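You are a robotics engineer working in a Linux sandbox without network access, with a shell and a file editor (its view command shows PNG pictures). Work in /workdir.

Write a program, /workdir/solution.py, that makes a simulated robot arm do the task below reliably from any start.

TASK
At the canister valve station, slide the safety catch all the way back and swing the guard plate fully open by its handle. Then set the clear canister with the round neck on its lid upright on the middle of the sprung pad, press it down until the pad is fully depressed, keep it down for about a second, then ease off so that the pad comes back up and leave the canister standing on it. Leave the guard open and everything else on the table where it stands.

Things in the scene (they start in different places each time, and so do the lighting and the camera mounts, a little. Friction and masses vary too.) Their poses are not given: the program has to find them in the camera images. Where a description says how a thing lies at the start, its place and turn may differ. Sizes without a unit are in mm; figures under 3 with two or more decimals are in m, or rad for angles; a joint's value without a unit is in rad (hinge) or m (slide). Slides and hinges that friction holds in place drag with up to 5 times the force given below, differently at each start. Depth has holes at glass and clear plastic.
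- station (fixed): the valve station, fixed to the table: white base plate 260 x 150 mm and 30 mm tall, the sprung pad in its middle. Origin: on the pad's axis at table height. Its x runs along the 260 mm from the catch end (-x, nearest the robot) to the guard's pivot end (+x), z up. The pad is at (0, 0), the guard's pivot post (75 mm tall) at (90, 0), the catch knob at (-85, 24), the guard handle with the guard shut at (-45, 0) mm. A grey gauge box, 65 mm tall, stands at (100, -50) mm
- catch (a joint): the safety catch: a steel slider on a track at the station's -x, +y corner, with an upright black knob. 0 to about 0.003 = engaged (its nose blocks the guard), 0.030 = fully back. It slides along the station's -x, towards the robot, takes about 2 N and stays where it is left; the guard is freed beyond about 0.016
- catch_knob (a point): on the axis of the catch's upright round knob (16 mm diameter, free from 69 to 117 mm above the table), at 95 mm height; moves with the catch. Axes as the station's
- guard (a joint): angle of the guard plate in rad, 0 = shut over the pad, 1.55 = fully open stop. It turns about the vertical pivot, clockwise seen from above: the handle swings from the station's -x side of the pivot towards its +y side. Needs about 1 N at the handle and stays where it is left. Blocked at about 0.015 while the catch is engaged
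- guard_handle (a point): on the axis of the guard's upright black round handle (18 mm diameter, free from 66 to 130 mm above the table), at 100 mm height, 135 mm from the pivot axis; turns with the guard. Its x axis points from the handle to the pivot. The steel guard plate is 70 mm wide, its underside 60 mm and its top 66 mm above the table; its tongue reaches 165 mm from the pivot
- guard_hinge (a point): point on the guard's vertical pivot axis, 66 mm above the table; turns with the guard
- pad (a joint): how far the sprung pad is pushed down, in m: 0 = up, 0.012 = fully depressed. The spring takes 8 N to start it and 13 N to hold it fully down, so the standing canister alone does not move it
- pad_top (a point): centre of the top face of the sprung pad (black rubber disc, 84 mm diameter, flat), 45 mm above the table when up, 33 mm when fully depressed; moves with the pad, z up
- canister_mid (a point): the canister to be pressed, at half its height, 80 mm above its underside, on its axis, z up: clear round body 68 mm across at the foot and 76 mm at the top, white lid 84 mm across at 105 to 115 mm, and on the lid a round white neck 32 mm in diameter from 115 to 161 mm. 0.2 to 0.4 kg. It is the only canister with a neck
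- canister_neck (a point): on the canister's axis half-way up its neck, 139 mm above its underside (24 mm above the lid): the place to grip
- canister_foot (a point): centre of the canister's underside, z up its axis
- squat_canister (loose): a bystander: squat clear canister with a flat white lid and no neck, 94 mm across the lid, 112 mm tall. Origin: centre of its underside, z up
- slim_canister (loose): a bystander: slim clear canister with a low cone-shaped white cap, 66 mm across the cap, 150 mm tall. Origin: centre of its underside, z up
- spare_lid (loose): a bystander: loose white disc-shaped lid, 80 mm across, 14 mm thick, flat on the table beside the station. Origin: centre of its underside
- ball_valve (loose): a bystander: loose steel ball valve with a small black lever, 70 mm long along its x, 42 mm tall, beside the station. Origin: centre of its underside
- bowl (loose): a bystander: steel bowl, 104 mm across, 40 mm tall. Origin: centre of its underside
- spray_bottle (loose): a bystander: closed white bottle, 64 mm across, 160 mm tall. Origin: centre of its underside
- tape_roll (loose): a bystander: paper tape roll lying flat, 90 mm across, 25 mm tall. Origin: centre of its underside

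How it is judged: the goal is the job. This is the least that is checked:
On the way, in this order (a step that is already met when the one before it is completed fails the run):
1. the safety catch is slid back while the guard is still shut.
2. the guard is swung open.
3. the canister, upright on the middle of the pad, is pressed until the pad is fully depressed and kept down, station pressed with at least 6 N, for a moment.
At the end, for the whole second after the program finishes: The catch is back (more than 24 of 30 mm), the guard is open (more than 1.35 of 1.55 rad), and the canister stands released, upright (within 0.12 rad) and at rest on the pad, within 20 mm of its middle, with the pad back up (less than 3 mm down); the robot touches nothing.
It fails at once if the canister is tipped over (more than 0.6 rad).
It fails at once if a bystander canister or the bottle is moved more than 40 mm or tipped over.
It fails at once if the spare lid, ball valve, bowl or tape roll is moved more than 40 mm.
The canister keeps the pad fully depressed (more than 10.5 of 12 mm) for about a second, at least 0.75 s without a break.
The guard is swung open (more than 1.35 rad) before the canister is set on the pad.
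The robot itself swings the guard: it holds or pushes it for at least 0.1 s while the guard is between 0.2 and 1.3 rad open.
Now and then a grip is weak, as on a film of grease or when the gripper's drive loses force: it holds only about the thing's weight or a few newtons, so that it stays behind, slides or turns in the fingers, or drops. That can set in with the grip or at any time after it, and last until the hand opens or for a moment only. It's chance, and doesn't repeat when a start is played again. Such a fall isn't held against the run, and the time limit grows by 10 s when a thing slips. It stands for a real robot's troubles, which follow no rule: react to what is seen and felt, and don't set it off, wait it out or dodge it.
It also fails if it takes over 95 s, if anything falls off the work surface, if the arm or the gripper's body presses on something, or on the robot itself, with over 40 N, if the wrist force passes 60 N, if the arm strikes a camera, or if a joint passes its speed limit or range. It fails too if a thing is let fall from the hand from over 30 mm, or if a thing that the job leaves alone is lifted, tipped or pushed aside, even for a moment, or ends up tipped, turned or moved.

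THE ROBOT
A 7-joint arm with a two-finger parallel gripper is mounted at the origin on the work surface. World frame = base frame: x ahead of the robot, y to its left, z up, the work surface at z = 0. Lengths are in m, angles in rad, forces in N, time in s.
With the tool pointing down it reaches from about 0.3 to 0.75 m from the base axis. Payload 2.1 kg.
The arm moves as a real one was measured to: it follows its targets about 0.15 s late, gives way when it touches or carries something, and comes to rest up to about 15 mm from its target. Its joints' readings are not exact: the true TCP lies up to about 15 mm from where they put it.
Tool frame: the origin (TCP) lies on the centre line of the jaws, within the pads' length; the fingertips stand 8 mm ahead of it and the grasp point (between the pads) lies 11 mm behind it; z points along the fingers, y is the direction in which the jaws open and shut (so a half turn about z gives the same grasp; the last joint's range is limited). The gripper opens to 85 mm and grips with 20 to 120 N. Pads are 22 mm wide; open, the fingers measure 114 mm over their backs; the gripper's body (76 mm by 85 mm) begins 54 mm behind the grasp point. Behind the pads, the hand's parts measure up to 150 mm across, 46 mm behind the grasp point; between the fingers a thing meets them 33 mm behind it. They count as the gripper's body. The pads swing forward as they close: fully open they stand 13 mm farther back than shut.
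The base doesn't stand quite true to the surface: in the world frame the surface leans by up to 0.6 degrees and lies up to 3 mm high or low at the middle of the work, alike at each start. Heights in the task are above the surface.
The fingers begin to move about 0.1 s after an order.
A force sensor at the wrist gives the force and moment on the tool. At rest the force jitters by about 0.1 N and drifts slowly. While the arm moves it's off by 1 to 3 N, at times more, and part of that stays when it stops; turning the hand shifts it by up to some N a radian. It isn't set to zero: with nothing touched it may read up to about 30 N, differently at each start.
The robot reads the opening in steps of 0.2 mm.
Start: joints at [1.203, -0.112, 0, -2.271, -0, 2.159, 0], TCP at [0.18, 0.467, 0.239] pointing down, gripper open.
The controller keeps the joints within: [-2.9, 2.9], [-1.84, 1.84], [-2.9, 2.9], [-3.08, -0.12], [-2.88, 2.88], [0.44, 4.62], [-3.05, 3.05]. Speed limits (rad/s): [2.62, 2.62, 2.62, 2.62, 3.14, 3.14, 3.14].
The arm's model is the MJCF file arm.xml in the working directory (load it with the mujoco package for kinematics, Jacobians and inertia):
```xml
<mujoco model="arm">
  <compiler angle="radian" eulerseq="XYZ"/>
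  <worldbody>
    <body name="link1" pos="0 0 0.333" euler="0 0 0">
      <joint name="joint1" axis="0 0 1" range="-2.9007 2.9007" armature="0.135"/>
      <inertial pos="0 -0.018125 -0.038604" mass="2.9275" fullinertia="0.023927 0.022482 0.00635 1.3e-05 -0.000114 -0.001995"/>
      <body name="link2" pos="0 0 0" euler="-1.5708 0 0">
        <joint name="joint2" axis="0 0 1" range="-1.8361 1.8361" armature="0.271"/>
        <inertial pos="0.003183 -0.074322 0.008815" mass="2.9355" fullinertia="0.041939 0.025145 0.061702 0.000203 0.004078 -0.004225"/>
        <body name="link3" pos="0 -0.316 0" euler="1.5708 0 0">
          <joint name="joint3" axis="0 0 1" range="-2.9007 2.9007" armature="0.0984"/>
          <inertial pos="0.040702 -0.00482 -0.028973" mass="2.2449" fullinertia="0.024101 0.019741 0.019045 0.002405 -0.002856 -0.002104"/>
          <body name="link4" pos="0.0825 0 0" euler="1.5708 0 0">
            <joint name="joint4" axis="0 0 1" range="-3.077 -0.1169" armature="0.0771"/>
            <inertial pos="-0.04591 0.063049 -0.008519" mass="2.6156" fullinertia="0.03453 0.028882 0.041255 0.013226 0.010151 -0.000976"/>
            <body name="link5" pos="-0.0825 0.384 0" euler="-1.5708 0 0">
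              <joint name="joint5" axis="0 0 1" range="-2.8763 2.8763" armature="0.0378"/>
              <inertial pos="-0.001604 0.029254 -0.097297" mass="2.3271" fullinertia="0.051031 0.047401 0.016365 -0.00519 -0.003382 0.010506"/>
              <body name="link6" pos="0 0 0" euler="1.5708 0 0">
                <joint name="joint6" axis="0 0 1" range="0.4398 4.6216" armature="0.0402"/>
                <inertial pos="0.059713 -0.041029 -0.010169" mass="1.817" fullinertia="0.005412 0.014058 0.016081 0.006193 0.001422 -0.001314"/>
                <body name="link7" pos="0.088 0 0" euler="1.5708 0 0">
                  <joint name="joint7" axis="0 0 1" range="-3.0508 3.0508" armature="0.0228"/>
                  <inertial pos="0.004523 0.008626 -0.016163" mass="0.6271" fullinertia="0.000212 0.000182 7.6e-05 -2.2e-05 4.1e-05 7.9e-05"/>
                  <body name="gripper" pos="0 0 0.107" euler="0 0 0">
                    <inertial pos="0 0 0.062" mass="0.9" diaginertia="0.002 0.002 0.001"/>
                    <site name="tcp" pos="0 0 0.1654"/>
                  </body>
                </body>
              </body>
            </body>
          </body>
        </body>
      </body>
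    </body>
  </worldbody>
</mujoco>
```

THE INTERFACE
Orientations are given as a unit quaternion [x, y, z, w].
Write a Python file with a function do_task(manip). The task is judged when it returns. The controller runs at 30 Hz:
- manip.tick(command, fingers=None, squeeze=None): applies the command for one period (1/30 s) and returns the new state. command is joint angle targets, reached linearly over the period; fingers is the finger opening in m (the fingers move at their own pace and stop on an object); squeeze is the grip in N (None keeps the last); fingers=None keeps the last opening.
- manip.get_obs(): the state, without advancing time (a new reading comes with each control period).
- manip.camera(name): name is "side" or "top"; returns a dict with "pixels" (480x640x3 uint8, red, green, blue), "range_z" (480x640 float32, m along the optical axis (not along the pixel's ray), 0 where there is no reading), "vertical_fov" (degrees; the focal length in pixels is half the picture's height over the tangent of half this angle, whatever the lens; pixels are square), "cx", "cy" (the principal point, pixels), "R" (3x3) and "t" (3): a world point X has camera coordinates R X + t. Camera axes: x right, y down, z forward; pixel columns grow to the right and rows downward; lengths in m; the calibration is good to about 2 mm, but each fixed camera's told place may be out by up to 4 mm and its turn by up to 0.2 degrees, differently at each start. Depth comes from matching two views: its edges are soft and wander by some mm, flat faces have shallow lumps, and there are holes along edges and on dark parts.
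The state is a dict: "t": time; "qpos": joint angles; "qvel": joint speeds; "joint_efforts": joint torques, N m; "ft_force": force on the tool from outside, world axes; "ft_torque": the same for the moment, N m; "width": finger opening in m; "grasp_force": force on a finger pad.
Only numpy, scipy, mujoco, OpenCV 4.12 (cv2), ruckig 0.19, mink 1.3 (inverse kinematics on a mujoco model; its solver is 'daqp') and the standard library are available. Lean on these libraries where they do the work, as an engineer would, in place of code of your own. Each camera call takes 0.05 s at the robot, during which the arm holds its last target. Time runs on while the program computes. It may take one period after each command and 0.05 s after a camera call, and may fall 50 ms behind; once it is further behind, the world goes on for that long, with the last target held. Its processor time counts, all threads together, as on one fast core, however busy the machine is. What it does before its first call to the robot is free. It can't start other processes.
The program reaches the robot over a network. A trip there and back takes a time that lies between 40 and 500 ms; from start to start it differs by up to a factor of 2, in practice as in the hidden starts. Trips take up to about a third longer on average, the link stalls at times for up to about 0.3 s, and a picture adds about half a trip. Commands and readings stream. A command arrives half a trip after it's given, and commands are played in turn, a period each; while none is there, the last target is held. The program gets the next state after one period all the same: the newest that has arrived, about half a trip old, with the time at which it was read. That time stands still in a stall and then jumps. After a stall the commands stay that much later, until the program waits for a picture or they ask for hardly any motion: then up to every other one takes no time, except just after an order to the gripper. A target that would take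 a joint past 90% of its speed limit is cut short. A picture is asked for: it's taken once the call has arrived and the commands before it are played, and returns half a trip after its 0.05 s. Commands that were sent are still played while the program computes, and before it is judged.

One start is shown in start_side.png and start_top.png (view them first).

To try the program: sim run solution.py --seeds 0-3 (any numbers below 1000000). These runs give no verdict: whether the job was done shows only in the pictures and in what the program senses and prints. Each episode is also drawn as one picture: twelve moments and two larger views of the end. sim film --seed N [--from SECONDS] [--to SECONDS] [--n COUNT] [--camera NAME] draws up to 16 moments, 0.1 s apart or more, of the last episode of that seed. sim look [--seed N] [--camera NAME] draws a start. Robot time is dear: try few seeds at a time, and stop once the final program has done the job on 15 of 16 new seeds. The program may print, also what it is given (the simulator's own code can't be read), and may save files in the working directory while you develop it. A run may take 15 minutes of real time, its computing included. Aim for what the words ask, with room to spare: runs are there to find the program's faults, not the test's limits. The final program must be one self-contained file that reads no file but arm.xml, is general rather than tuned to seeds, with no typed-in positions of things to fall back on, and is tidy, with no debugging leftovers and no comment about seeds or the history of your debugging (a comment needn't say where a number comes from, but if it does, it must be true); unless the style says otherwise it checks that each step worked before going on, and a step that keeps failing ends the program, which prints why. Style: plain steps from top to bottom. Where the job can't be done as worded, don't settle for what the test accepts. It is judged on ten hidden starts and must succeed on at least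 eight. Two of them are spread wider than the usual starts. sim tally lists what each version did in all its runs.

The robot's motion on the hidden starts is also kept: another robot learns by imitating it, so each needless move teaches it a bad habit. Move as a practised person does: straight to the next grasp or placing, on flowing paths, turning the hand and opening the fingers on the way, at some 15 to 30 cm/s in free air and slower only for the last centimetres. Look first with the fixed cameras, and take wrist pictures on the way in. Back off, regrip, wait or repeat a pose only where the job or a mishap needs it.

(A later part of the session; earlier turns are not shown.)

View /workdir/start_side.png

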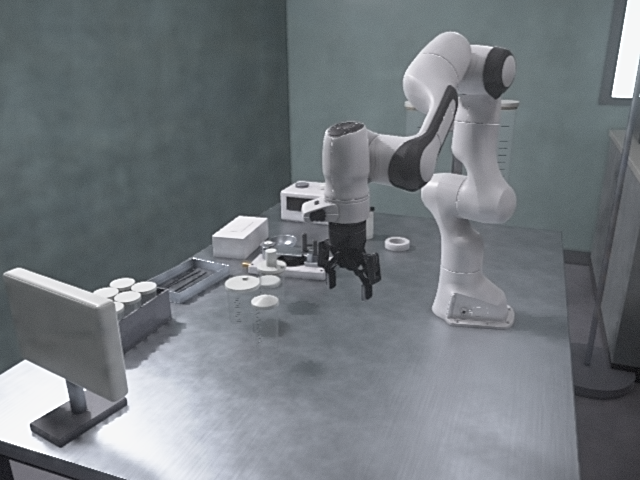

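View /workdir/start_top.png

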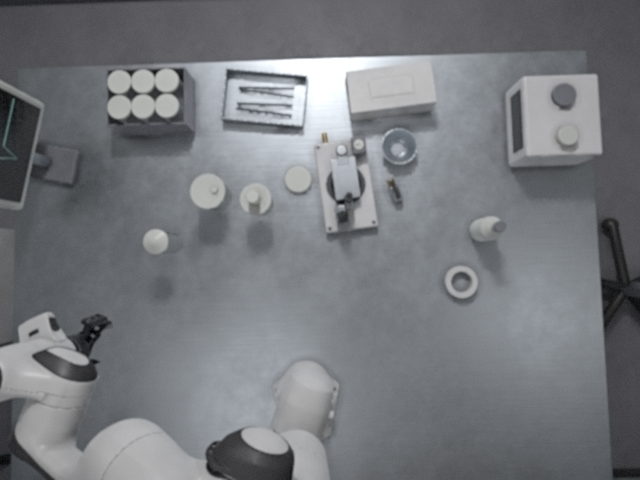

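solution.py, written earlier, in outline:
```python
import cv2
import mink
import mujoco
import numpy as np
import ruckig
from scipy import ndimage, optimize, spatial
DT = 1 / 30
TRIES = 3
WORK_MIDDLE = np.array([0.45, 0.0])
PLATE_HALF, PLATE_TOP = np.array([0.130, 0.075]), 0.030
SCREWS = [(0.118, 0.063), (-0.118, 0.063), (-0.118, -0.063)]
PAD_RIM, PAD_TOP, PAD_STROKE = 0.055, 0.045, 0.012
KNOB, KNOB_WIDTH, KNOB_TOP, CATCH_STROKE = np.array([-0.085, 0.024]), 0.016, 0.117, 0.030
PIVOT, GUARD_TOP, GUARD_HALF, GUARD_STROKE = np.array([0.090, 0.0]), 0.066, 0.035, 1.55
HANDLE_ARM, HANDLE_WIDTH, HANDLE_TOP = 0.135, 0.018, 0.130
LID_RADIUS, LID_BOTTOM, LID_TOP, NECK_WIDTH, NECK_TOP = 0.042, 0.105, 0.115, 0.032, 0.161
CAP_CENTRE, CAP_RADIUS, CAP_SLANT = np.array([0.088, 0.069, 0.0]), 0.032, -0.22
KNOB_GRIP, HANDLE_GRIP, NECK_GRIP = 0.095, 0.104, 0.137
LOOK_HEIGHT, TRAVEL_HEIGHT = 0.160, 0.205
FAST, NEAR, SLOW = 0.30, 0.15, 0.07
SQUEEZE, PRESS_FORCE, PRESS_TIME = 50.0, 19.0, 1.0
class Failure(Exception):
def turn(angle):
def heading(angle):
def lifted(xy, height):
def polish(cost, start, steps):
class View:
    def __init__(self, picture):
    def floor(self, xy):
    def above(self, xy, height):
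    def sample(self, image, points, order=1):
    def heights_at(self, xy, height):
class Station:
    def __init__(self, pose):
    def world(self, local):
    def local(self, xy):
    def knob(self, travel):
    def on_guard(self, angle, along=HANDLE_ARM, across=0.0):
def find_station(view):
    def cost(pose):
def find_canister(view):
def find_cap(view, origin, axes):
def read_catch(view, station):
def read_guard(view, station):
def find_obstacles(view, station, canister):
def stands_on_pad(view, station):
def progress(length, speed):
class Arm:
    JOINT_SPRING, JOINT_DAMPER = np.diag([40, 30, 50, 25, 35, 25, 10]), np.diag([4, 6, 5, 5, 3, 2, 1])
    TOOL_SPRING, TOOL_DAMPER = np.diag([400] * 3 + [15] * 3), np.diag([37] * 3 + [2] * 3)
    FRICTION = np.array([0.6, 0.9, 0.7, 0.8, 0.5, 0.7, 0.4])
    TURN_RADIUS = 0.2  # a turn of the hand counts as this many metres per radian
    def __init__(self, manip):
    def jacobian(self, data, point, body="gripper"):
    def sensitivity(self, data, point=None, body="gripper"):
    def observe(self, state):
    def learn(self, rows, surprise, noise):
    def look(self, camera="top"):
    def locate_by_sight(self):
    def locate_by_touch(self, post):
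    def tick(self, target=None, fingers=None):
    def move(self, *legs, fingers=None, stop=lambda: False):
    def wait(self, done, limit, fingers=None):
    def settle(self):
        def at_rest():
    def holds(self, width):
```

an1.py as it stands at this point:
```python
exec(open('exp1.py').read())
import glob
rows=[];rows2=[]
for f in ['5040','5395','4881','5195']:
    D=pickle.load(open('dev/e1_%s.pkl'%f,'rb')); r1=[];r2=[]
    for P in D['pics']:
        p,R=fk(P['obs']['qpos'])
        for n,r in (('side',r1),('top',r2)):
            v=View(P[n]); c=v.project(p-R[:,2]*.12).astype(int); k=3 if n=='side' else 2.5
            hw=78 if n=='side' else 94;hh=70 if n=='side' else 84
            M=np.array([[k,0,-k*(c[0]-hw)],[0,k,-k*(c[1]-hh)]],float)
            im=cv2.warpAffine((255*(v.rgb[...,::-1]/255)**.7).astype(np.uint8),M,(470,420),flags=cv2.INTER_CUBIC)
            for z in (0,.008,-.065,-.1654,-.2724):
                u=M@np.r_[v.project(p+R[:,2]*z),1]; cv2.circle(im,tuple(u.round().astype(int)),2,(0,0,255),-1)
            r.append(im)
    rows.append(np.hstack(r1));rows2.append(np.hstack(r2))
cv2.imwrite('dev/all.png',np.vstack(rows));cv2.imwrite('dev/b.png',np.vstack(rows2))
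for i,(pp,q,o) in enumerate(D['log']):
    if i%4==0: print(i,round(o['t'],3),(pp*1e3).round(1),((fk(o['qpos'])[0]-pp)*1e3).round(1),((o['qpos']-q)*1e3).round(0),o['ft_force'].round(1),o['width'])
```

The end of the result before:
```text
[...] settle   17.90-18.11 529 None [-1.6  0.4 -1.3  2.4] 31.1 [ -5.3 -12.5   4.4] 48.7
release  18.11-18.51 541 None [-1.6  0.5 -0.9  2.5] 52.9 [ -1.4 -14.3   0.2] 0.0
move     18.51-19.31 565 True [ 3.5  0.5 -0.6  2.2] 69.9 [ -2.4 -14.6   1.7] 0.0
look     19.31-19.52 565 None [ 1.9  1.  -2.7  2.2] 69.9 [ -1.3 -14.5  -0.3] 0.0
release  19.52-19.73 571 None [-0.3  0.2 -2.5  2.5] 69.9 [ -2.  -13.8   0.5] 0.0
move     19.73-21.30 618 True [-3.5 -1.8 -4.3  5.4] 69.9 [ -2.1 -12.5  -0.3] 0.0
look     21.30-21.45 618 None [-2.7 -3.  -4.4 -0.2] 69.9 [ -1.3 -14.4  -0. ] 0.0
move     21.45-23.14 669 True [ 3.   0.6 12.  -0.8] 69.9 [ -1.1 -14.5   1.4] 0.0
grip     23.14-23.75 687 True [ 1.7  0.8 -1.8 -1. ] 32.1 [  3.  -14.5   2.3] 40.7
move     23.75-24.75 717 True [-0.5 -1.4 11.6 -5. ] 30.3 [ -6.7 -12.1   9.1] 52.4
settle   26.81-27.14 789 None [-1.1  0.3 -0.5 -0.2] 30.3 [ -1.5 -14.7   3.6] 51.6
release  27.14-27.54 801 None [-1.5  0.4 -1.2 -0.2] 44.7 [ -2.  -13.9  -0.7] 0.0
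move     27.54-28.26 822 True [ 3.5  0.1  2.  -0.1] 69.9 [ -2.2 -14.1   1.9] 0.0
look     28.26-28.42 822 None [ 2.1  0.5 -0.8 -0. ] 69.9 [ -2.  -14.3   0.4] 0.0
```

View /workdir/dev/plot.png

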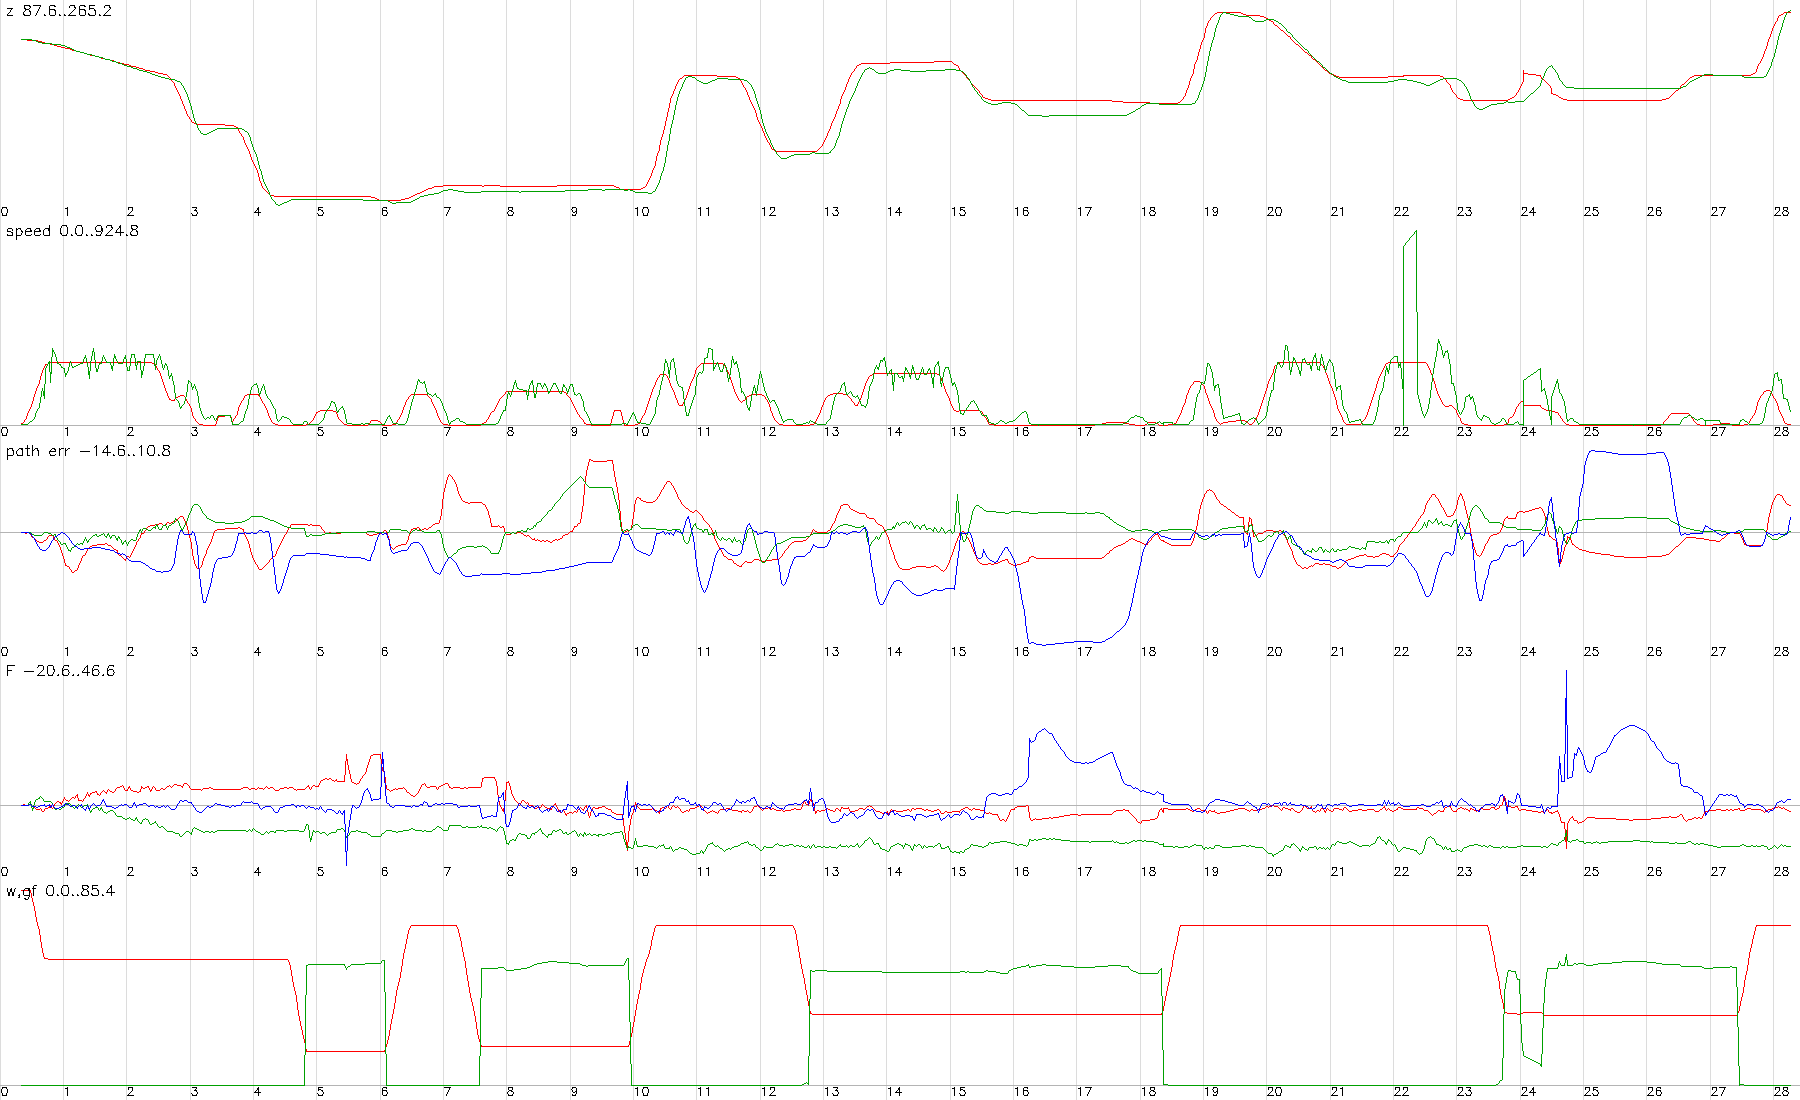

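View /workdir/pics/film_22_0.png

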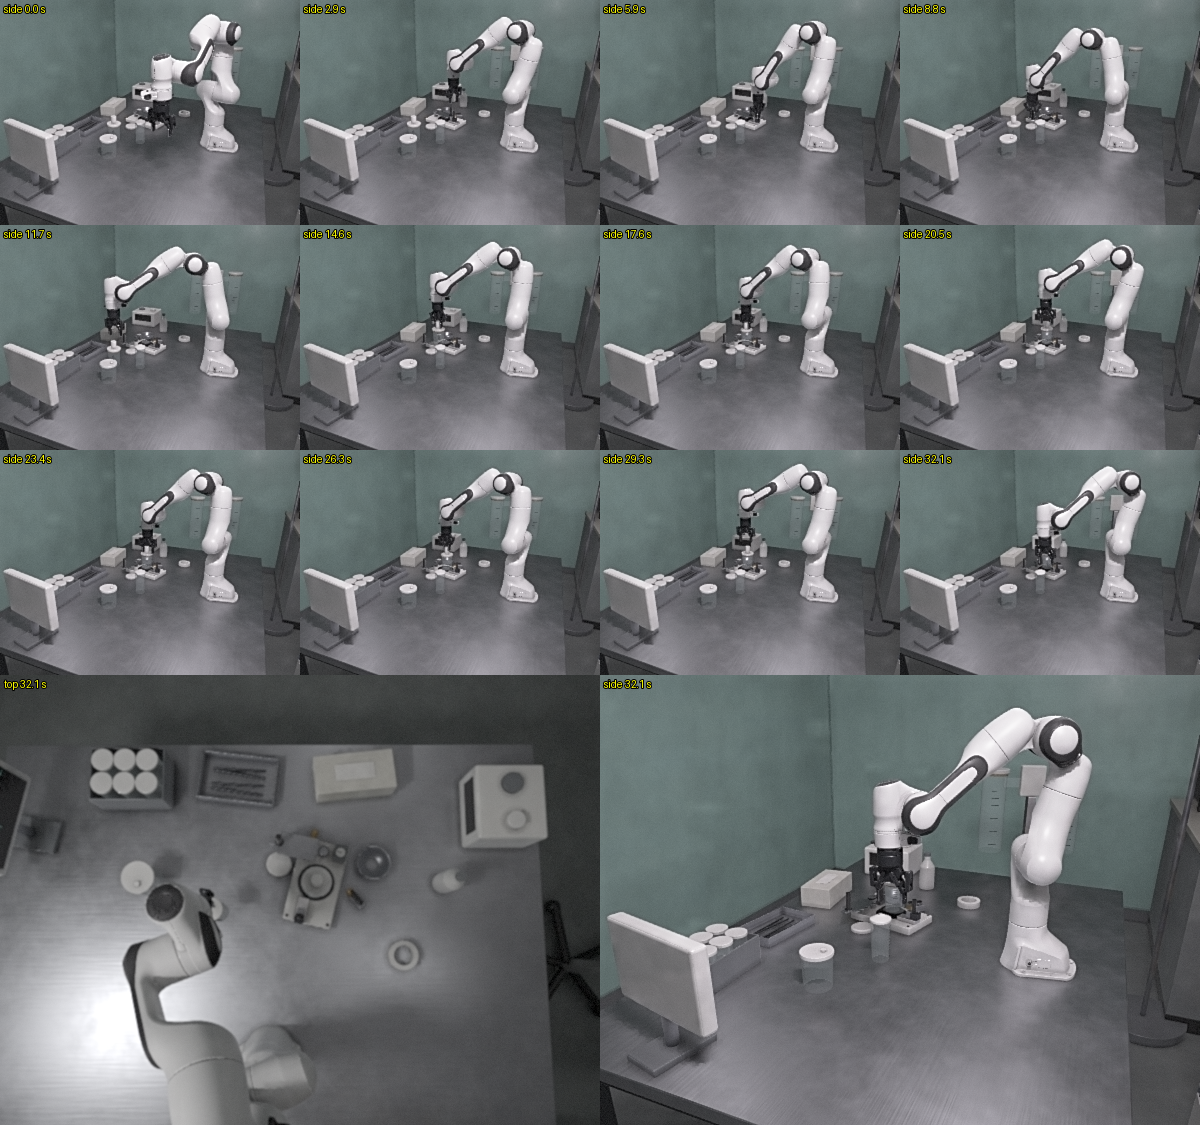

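```bash
cd /workdir; cat > an5.py <<'E'
from solution import *
import pickle,sys
np.set_printoptions(suppress=True,precision=1,linewidth=170)
rows=[]
for i in sys.argv[1:]:
    D=pickle.load(open('dev/r_%s.pkl'%i,'rb'));v0=View(D['pics'][0][1]);st=find_station(v0);r=[]
    for n,p,o in D['pics'][2:]:
        v=View(p);l=v.R@v.above(st.origin,.12)+v.t;c=(l[:2]/l[2]*v.focal+v.centre).astype(int)
        s=np.s_[c[1]-45:c[1]+45,c[0]-45:c[0]+45]
        h=cv2.applyColorMap(np.clip(v.height/.22*255,0,255).astype(np.uint8),cv2.COLORMAP_TURBO);h[~v.valid]=0
        im=cv2.resize(np.vstack([p['pixels'][s][...,::-1],h[s]]),None,fx=5,fy=5,interpolation=cv2.INTER_CUBIC);r.append(im)
        if n=='top': c=find_canister(v);print(i,c and (st.local(c[0])*1e3,c[1]))
        else:
            radius = np.linalg.norm(v.points[..., :2] - st.origin, axis=-1);print(np.histogram(v.height[(radius<.06)&v.valid]-.045,np.arange(.08,.18,.01))[0])
    rows.append(np.hstack(r))
cv2.imwrite('dev/all.png',np.vstack(rows))
E
python an5.py 5040 5395; python show.py 5395
```

View /workdir/dev/all.png

View /workdir/dev/plot.png

```text
[ 0  5 21 55 30 10 10  0  0]
5040 (array([-16.8,   6.7]), 0.045)
[ 1  1 23 68 36 16  9  0  0]
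5040 (array([-18.7,   1.8]), 0.045)
5395 (array([-33.8, 489.2]), 0)
[  0   9  69 115  40  21   8   0   0]
5395 (array([-13.5,   9.4]), 0.045)
look     0.00-0.12 0 None [ 0.  0.  0. -0.] 85.4 [-0.  0.  0.] 0.0
move     0.12-2.99 80 True [-4.5  1.7 -8.4 10.6] 54.9 [-6.  -0.4 -2.1] 0.0
settle   2.99-3.26 88 None [ 0.4  1.1 -3.2  9.6] 54.9 [-4.9 -0.   0.3] 0.0
look     3.26-3.43 88 None [ 0.4  1.1 -3.   9.6] 54.9 [-5.5 -0.1  0.2] 0.0
move     3.43-4.21 111 True [-1.8  0.1 -7.5 -3.4] 54.9 [-5.1 -0.4 -1.9] 0.0
grip     4.21-4.67 125 True [ 1.7 -4.5 -2.3 -7.1] 14.8 [-4.  12.3  1.2] 53.3
move     4.67-5.30 144 True [ 4.   1.1 -2.7 -0.9] 14.8 [-1.   1.5 -1.9] 53.2
settle   5.50-5.74 157 None [-1.9 -0.2 -3.  -3. ] 14.8 [11.2  5.1 -7.6] 52.7
release  5.74-6.11 168 None [-2.6  0.1 -2.7 -3.1] 32.0 [-5.4  0.5 -0.3] 0.0
move     6.11-6.93 193 True [ 6.8 -1.4 -4.  -6.1] 69.9 [-3.7 -0.5  0.3] 0.0
grip     6.93-7.50 210 True [ 4.4 -1.4 -5.3  2.6] 17.0 [-6.7 -1.3 -1.9] 51.6
move     7.50-9.20 261 True [ 5.3  7.6 -4.8 22.7] 17.0 [-8.6 10.8 -2.4] 51.0
settle   9.40-9.53 271 None [ 6.4  7.9 -4.7 11. ] 17.0 [-9.5 10.  -6. ] 50.6
release  9.53-9.91 282 None [ 4.   2.7 -2.4  9.5] 34.0 [-6.7  7.  -0.6] 0.0
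move     9.91-12.71 366 True [-2.4 -2.2 -7.   4.7] 69.9 [-7.7  5.4 -1. ] 0.0
grip     12.71-13.17 380 True [-0.3 -0.  -2.4  5.1] 31.1 [-5.4  7.7  1.4] 48.9
move     13.17-13.88 401 False [ 2.2  2.6 -6.3  5.4] 3.4 [-6.9  5.4  0.1] 0.0
release  13.88-14.23 412 None [ -1.   -1.  -11.7   5.4] 15.8 [-6.9  6.4 -3.3] 0.0
move     14.23-16.16 470 True [-2.6  1.7 -2.3 -3.5] 69.9 [-7.5  4.9  0.4] 0.0
look     16.16-16.35 470 None [-2.6  2.4 -2.3  5.1] 69.9 [-7.6  6.1  0.2] 0.0
move     16.35-18.79 543 True [-3.  -2.9 -4.2  4.8] 69.9 [-7.9  6.3 -0.6] 0.0
grip     18.79-19.29 558 True [-0.7 -0.5 -3.   4.6] 32.0 [-11.1   2.6  15.9] 22.4
move     19.29-24.25 707 True [-3.8  1.2 -2.6  2.3] 31.1 [-9.   6.3  5.3] 49.8
settle   26.56-26.80 784 None [-0.3  0.   0.   2.8] 31.1 [-11.1   5.5   5.4] 49.0
release  26.80-27.26 797 None [-0.6  0.  -0.5  2.8] 45.4 [-7.7  5.7  0. ] 0.0
move     27.26-28.06 821 True [ 3.4  1.1 -1.6  2.5] 69.9 [-7.9  5.8  1.7] 0.0
look     28.06-28.30 821 None [ 1.6  1.2 -3.2  2.5] 69.9 [-7.1  5.5 -0.4] 0.0
Traceback (most recent call last):
  File "/workdir/an5.py", line 16, in <module>
    cv2.imwrite('dev/all.png',np.vstack(rows))
                              ~~~~~~~~~^^^^^^
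ValueError: all the input array dimensions except for the concatenation axis must match exactly, but along dimension 1, the array at index 0 has size 1800 and the array at index 1 has size 1350
```

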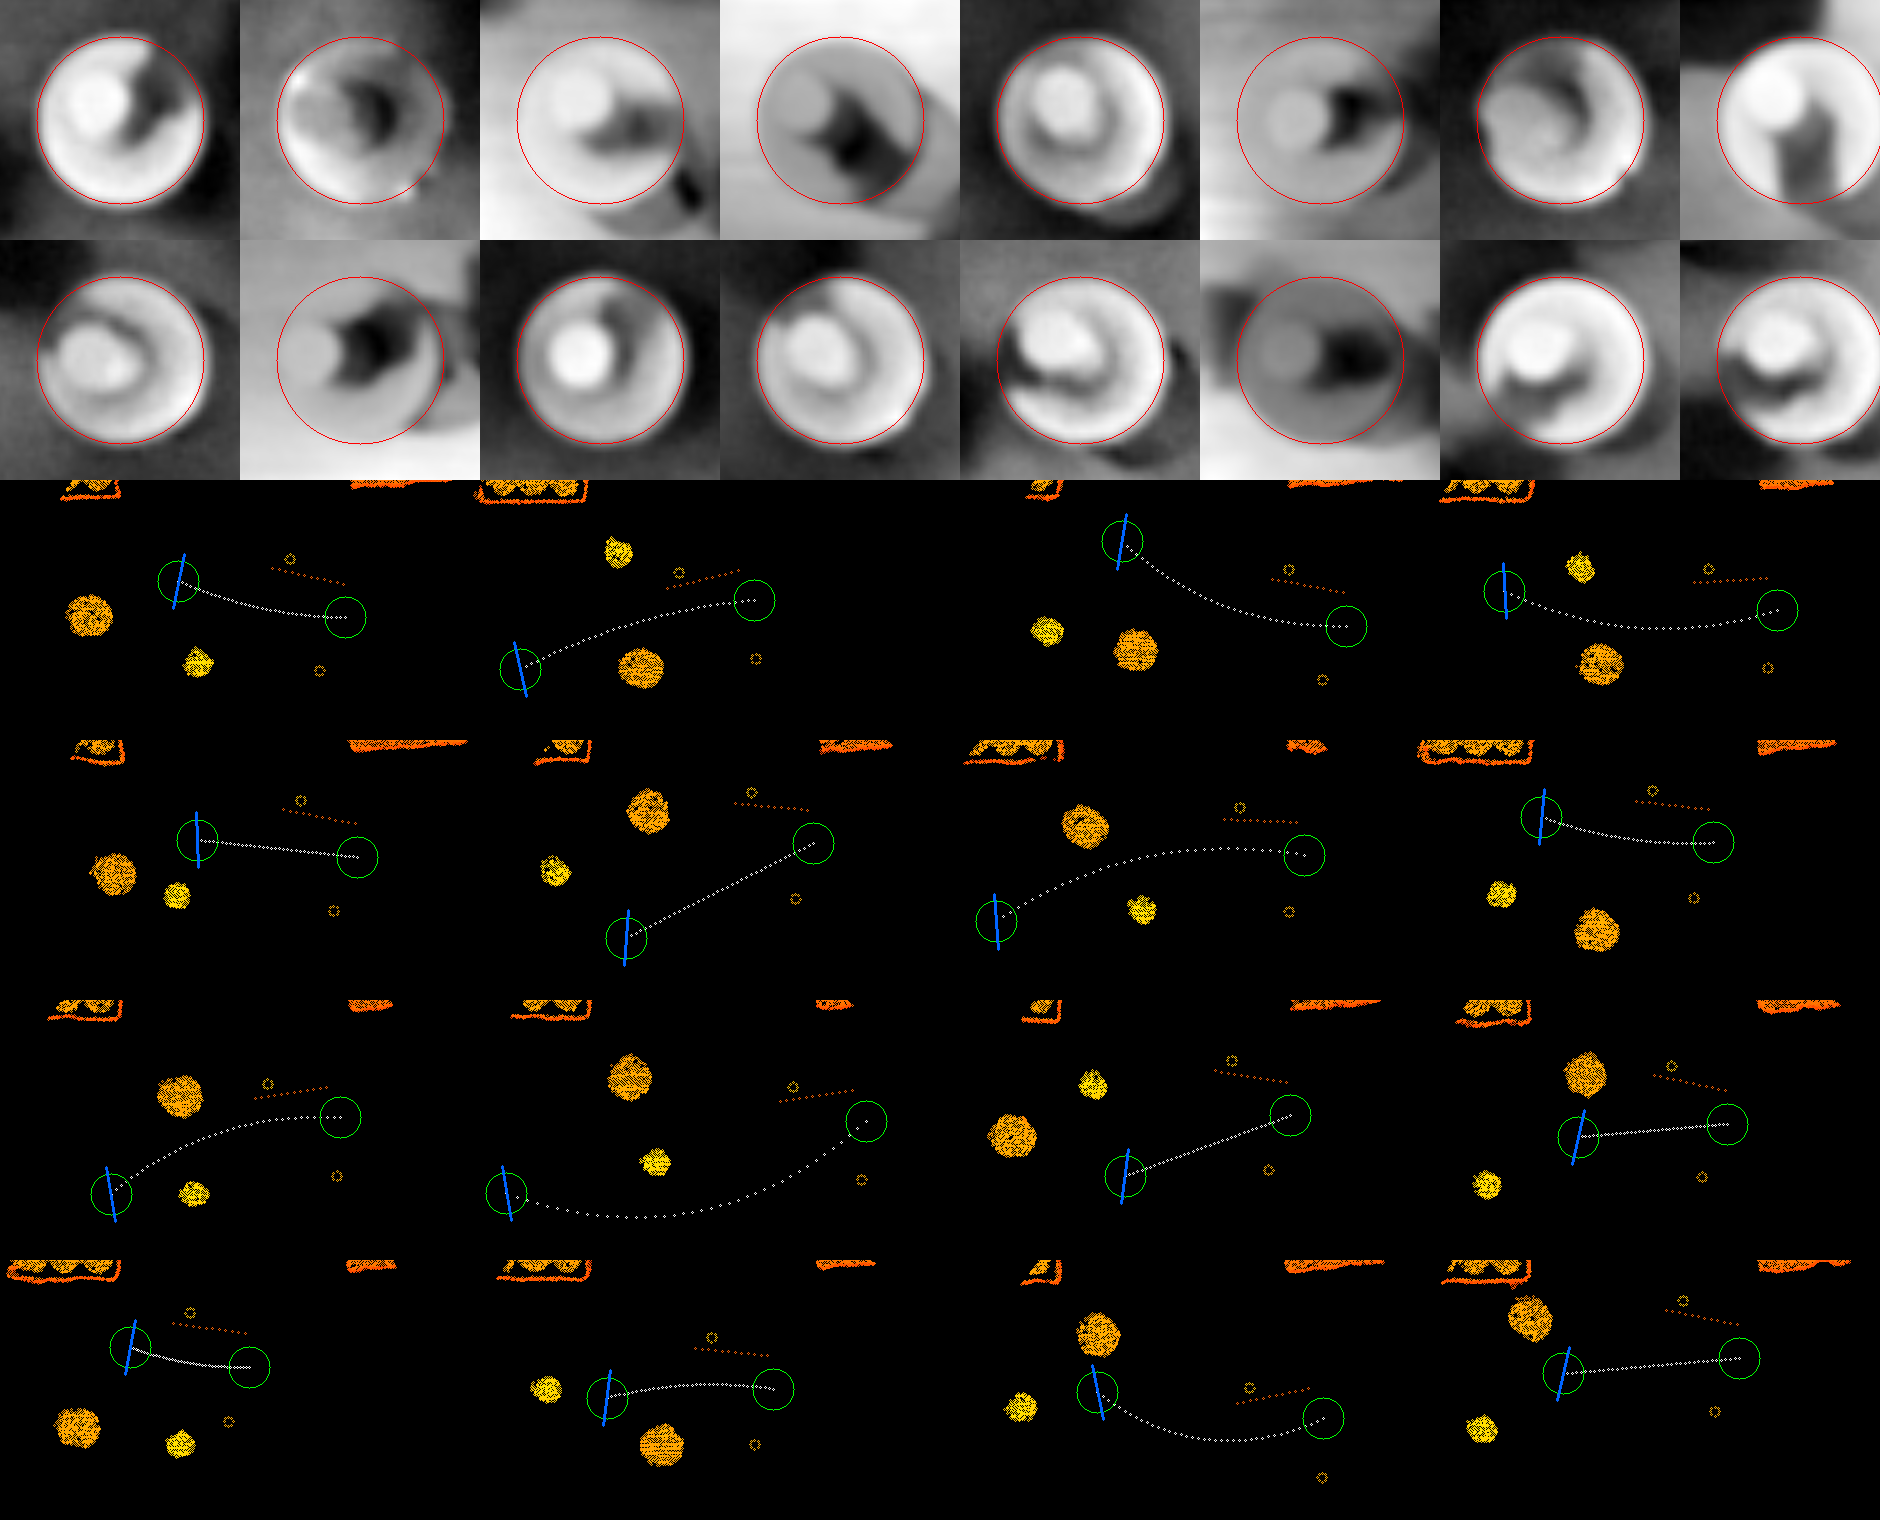

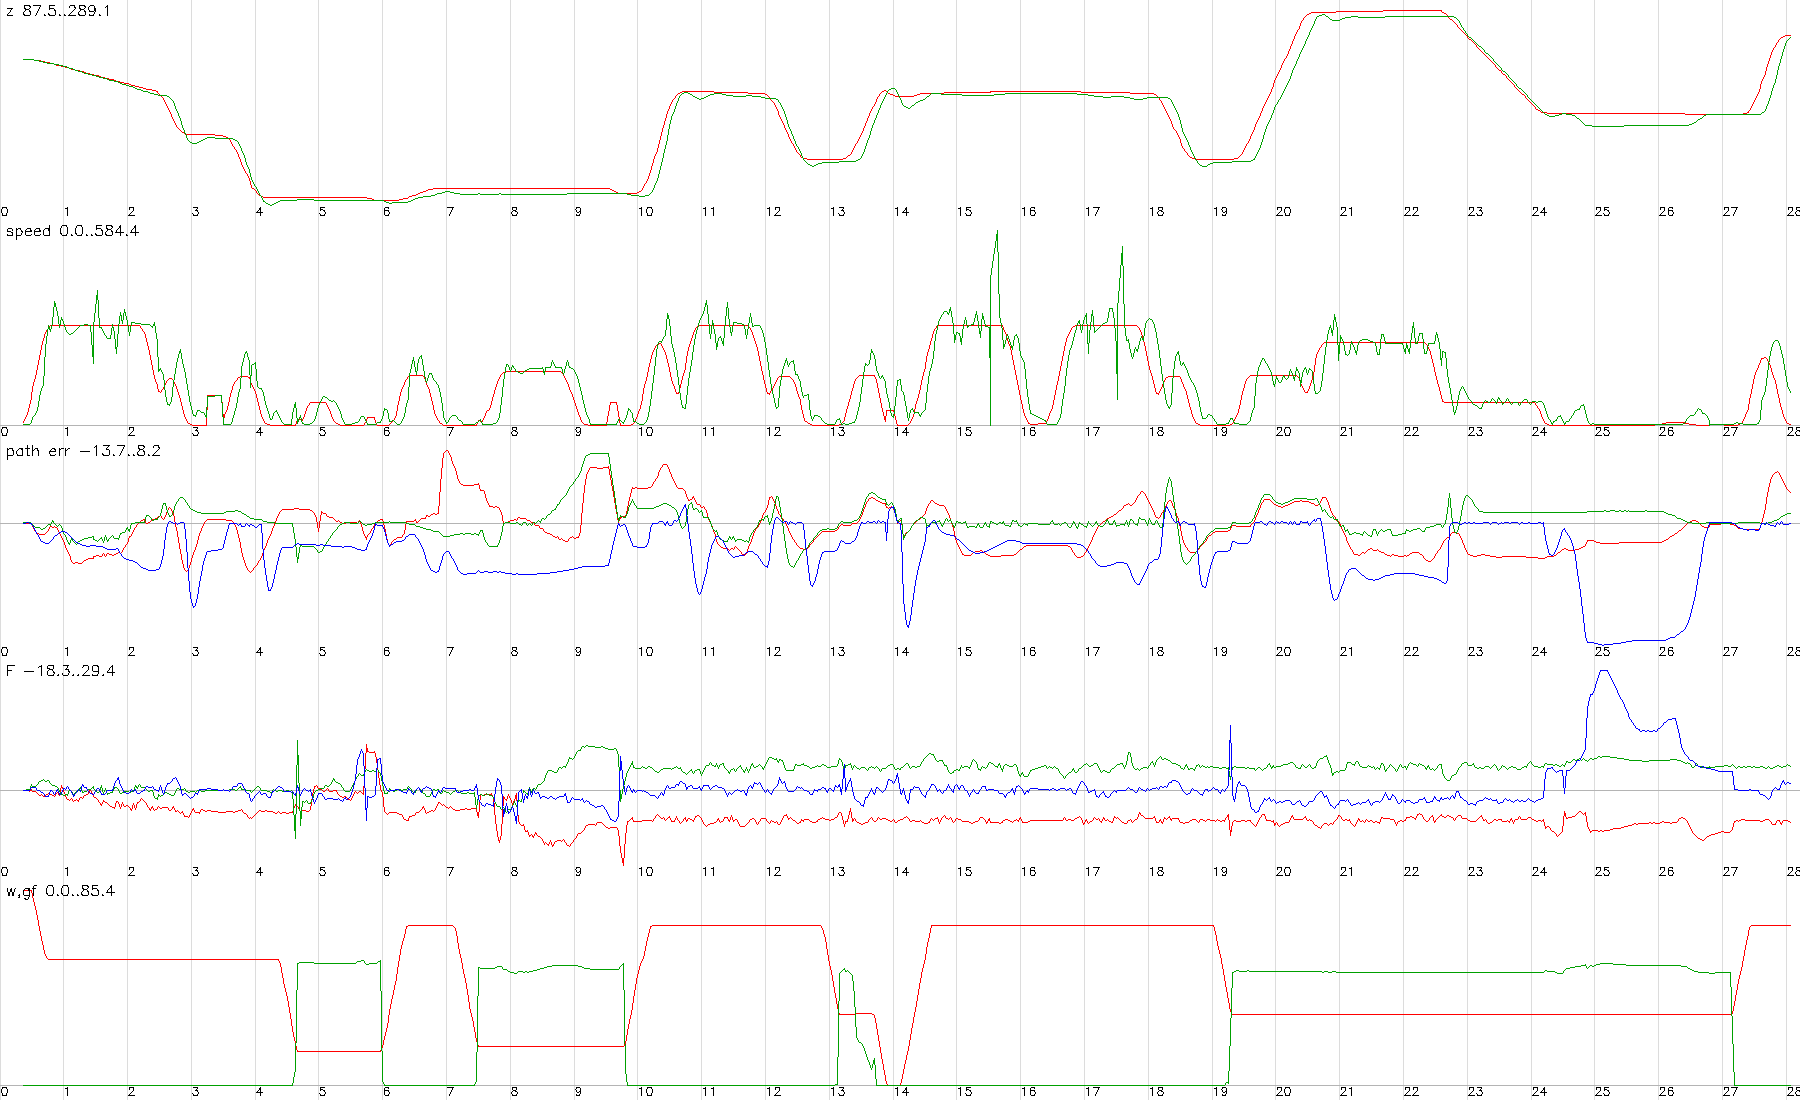

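```bash
cd /workdir; sed -i 's/rows.append(np.hstack(r))/rows.append(np.hstack((r+[r[0]*0]*4)[:4]))/' an5.py; python an5.py 5040 5395
```

View /workdir/dev/all.png

```text
[ 0  5 21 55 30 10 10  0  0]
5040 (array([-16.8,   6.7]), 0.045)
[ 1  1 23 68 36 16  9  0  0]
5040 (array([-18.7,   1.8]), 0.045)
5395 (array([-33.8, 489.2]), 0)
[  0   9  69 115  40  21   8   0   0]
5395 (array([-13.5,   9.4]), 0.045)
```

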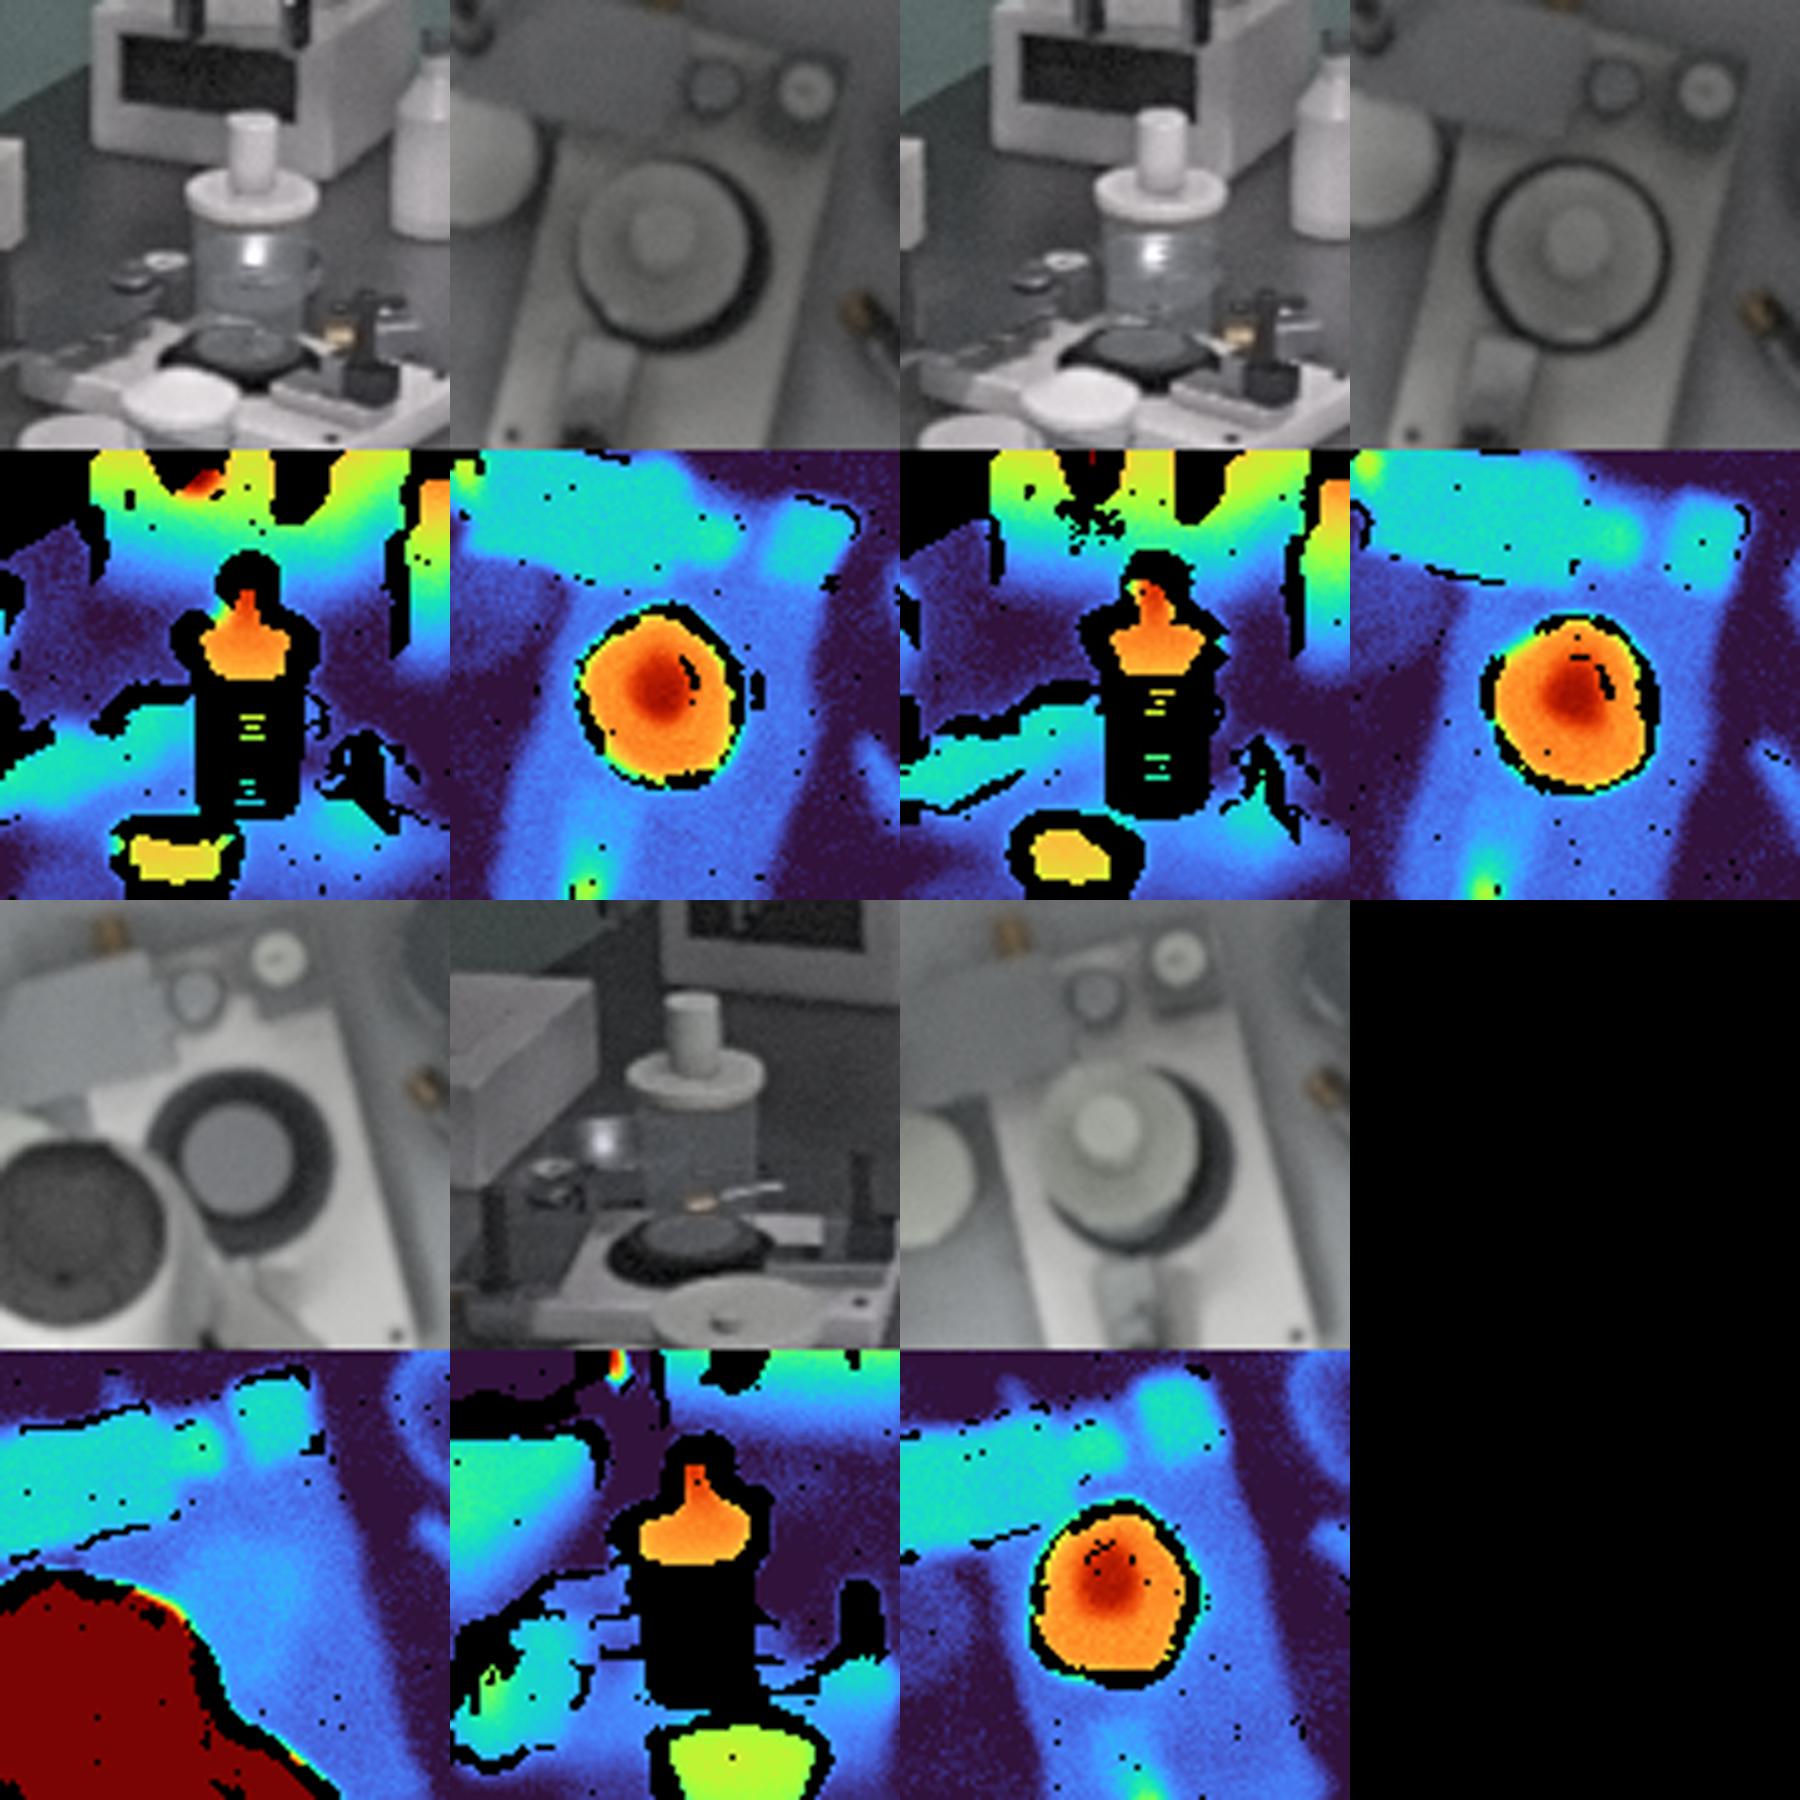

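```bash
cd /workdir; cat > fit.py <<'E'
import numpy as np,pickle,mujoco,os
from scipy.optimize import least_squares
from multiprocessing import Pool
np.set_printoptions(suppress=True,precision=3,linewidth=170)
m=mujoco.MjModel.from_xml_path('arm.xml');d=mujoco.MjData(m);m.opt.timestep=.005;m.opt.gravity[:]=0
Kq=np.array([40,30,50,25,35,25,10.]);Dq=np.array([4,6,5,5,3,2,1.]);A0=m.dof_armature.copy()
def jac():
    J=np.zeros((6,7));mujoco.mj_jacSite(m,d,J[:3],J[3:],0);return J
def cmds(L):
    out=[];pv=np.zeros(7);pq=L[0][4]
    for l in L:
        q=l[4];v=(q-pq)*30;d.qpos[:]=q;mujoco.mj_forward(m,d);J=jac();r=np.zeros(7);mujoco.mj_mulM(m,d,r,np.clip((v-pv)*30,-5,5))
        tau=(np.diag(Dq)+J.T@np.diag([37]*3+[2]*3)@J)@v+r+np.array([0.6, 0.9, 0.7, 0.8, 0.5, 0.7, 0.4])*np.tanh(v/.03)+J[:3].T@l[2]
        out.append(q+np.linalg.solve(np.diag(Kq)+J.T@np.diag([400]*3+[15]*3)@J,tau));pq=q;pv=v
    return np.array(out)
segs=[]
def add(c,obs):
    t=np.array([o['t'] for o in obs]);tn=np.arange(len(t))/30;t=t-np.median(t-tn);segs.append((c,t,np.array([o['qpos'] for o in obs]),np.array([o['qvel'] for o in obs])))
for f in ['5040','5195']:
    D=pickle.load(open('dev/e1_%s.pkl'%f,'rb'))
    for a,b in((0,98),(98,139)): s=D['log'][a:b];add(np.array([l[1] for l in s]),[l[2] for l in s])
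for f,rs in(('5040',[(0,94),(94,128),(172,208),(289,366)]),('5395',[(0,88),(168,205),(284,376)])):
    L=pickle.load(open('dev/r_%s.pkl'%f,'rb'))['log'];C=cmds(L)
    for a,b in rs: add(C[a:b],[l[3] for l in L[a:b]])
x0=np.r_[Kq,Dq,400,15,37,2,A0,[0.6, 0.9, 0.7, 0.8, 0.5, 0.7, 0.4],0,.02,np.zeros(7),[.07]*len(segs)]
sg=np.r_[Kq*.3,Dq*.4,150,6,15,1,A0*.5+.1,[.3]*7,2,.03,[.2]*7,[.03]*len(segs)]
def sim(x,c,t,q0,dl):
    m.dof_armature[:]=np.abs(x[18:25]);m.dof_frictionloss[:]=np.abs(x[25:32]);m.dof_solimp[:,:2]=.99;m.dof_solref[:]=[.01,1]
    m.dof_damping[:]=np.abs(x[7:14])
    mujoco.mj_resetData(m,d);d.qpos[:]=q0;ts=np.arange(0,t[-1]+.01,.005);C=np.stack([np.interp(ts-dl,np.arange(len(c))/30,c[:,j]) for j in range(7)],1);f=C[0].copy();Q=[];kx=np.repeat(x[14:16],3);dx=np.repeat(x[16:18],3);al=1-np.exp(-.005/max(abs(x[33]),1e-4));J=np.zeros((6,7))
    for k in range(len(ts)):
        Q.append(d.qpos.copy());f+=al*(C[k]-f);mujoco.mj_step1(m,d);mujoco.mj_jacSite(m,d,J[:3],J[3:],0);e=f-d.qpos
        d.qfrc_applied[:]=x[:7]*e+J.T@(kx*(J@e)-dx*(J@d.qvel))-J[2]*x[32]+x[34:41]+d.qfrc_bias*0;mujoco.mj_step2(m,d)
    Q=np.array(Q);return np.stack([np.interp(t,ts,Q[:,j]) for j in range(7)],1)
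def res(u):
    x=x0+u*sg;o=[]
    for k,(c,t,q,v) in enumerate(segs): o.append(((sim(x,c,t,q[0],x[41+k])-q)/.004).ravel())
    return np.concatenate(o+[u*2])
if __name__=='__main__':
    P=Pool(4)
    def J(u):
        R=P.map(res,[u]+list(u+np.eye(len(u))*.02));return (np.array(R[1:])-R[0]).T/.02
    print(res(x0*0).std()*4)
    r=least_squares(res,x0*0,J,max_nfev=25,loss='soft_l1');x=x0+r.x*sg;np.save('dev/dyn',x)
    print('rms mrad',r.fun.std()*4)
    for n,s in zip('Kq Dq KxDx arm fric pay,tau bias delay'.split(),np.split(x,[7,14,18,25,32,34,41])): print(n,s)
E
time OMP_NUM_THREADS=1 python fit.py
```

```text
13.429674291704877
rms mrad 2.5012580045566613
Kq [37.079 80.918 44.646 40.278 55.955 42.7   12.572]
Dq [ 4.868 11.972  4.976  5.579  3.024  3.223  1.121]
KxDx [633.883  13.305  27.139   1.898]
arm [-0.001  0.792  0.044  0.039  0.031  0.174  0.051]
fric [0.662 1.58  0.659 1.297 1.72  1.58  0.515]
pay,tau [3.93  0.032]
bias [ 0.15  -0.131  0.043  0.586  0.287  0.216 -0.025]
delay [0.143 0.112 0.102 0.093 0.139 0.116 0.12  0.132 0.123 0.12  0.124]

real	0m27.802s
user	1m24.510s
sys	0m0.304s
```

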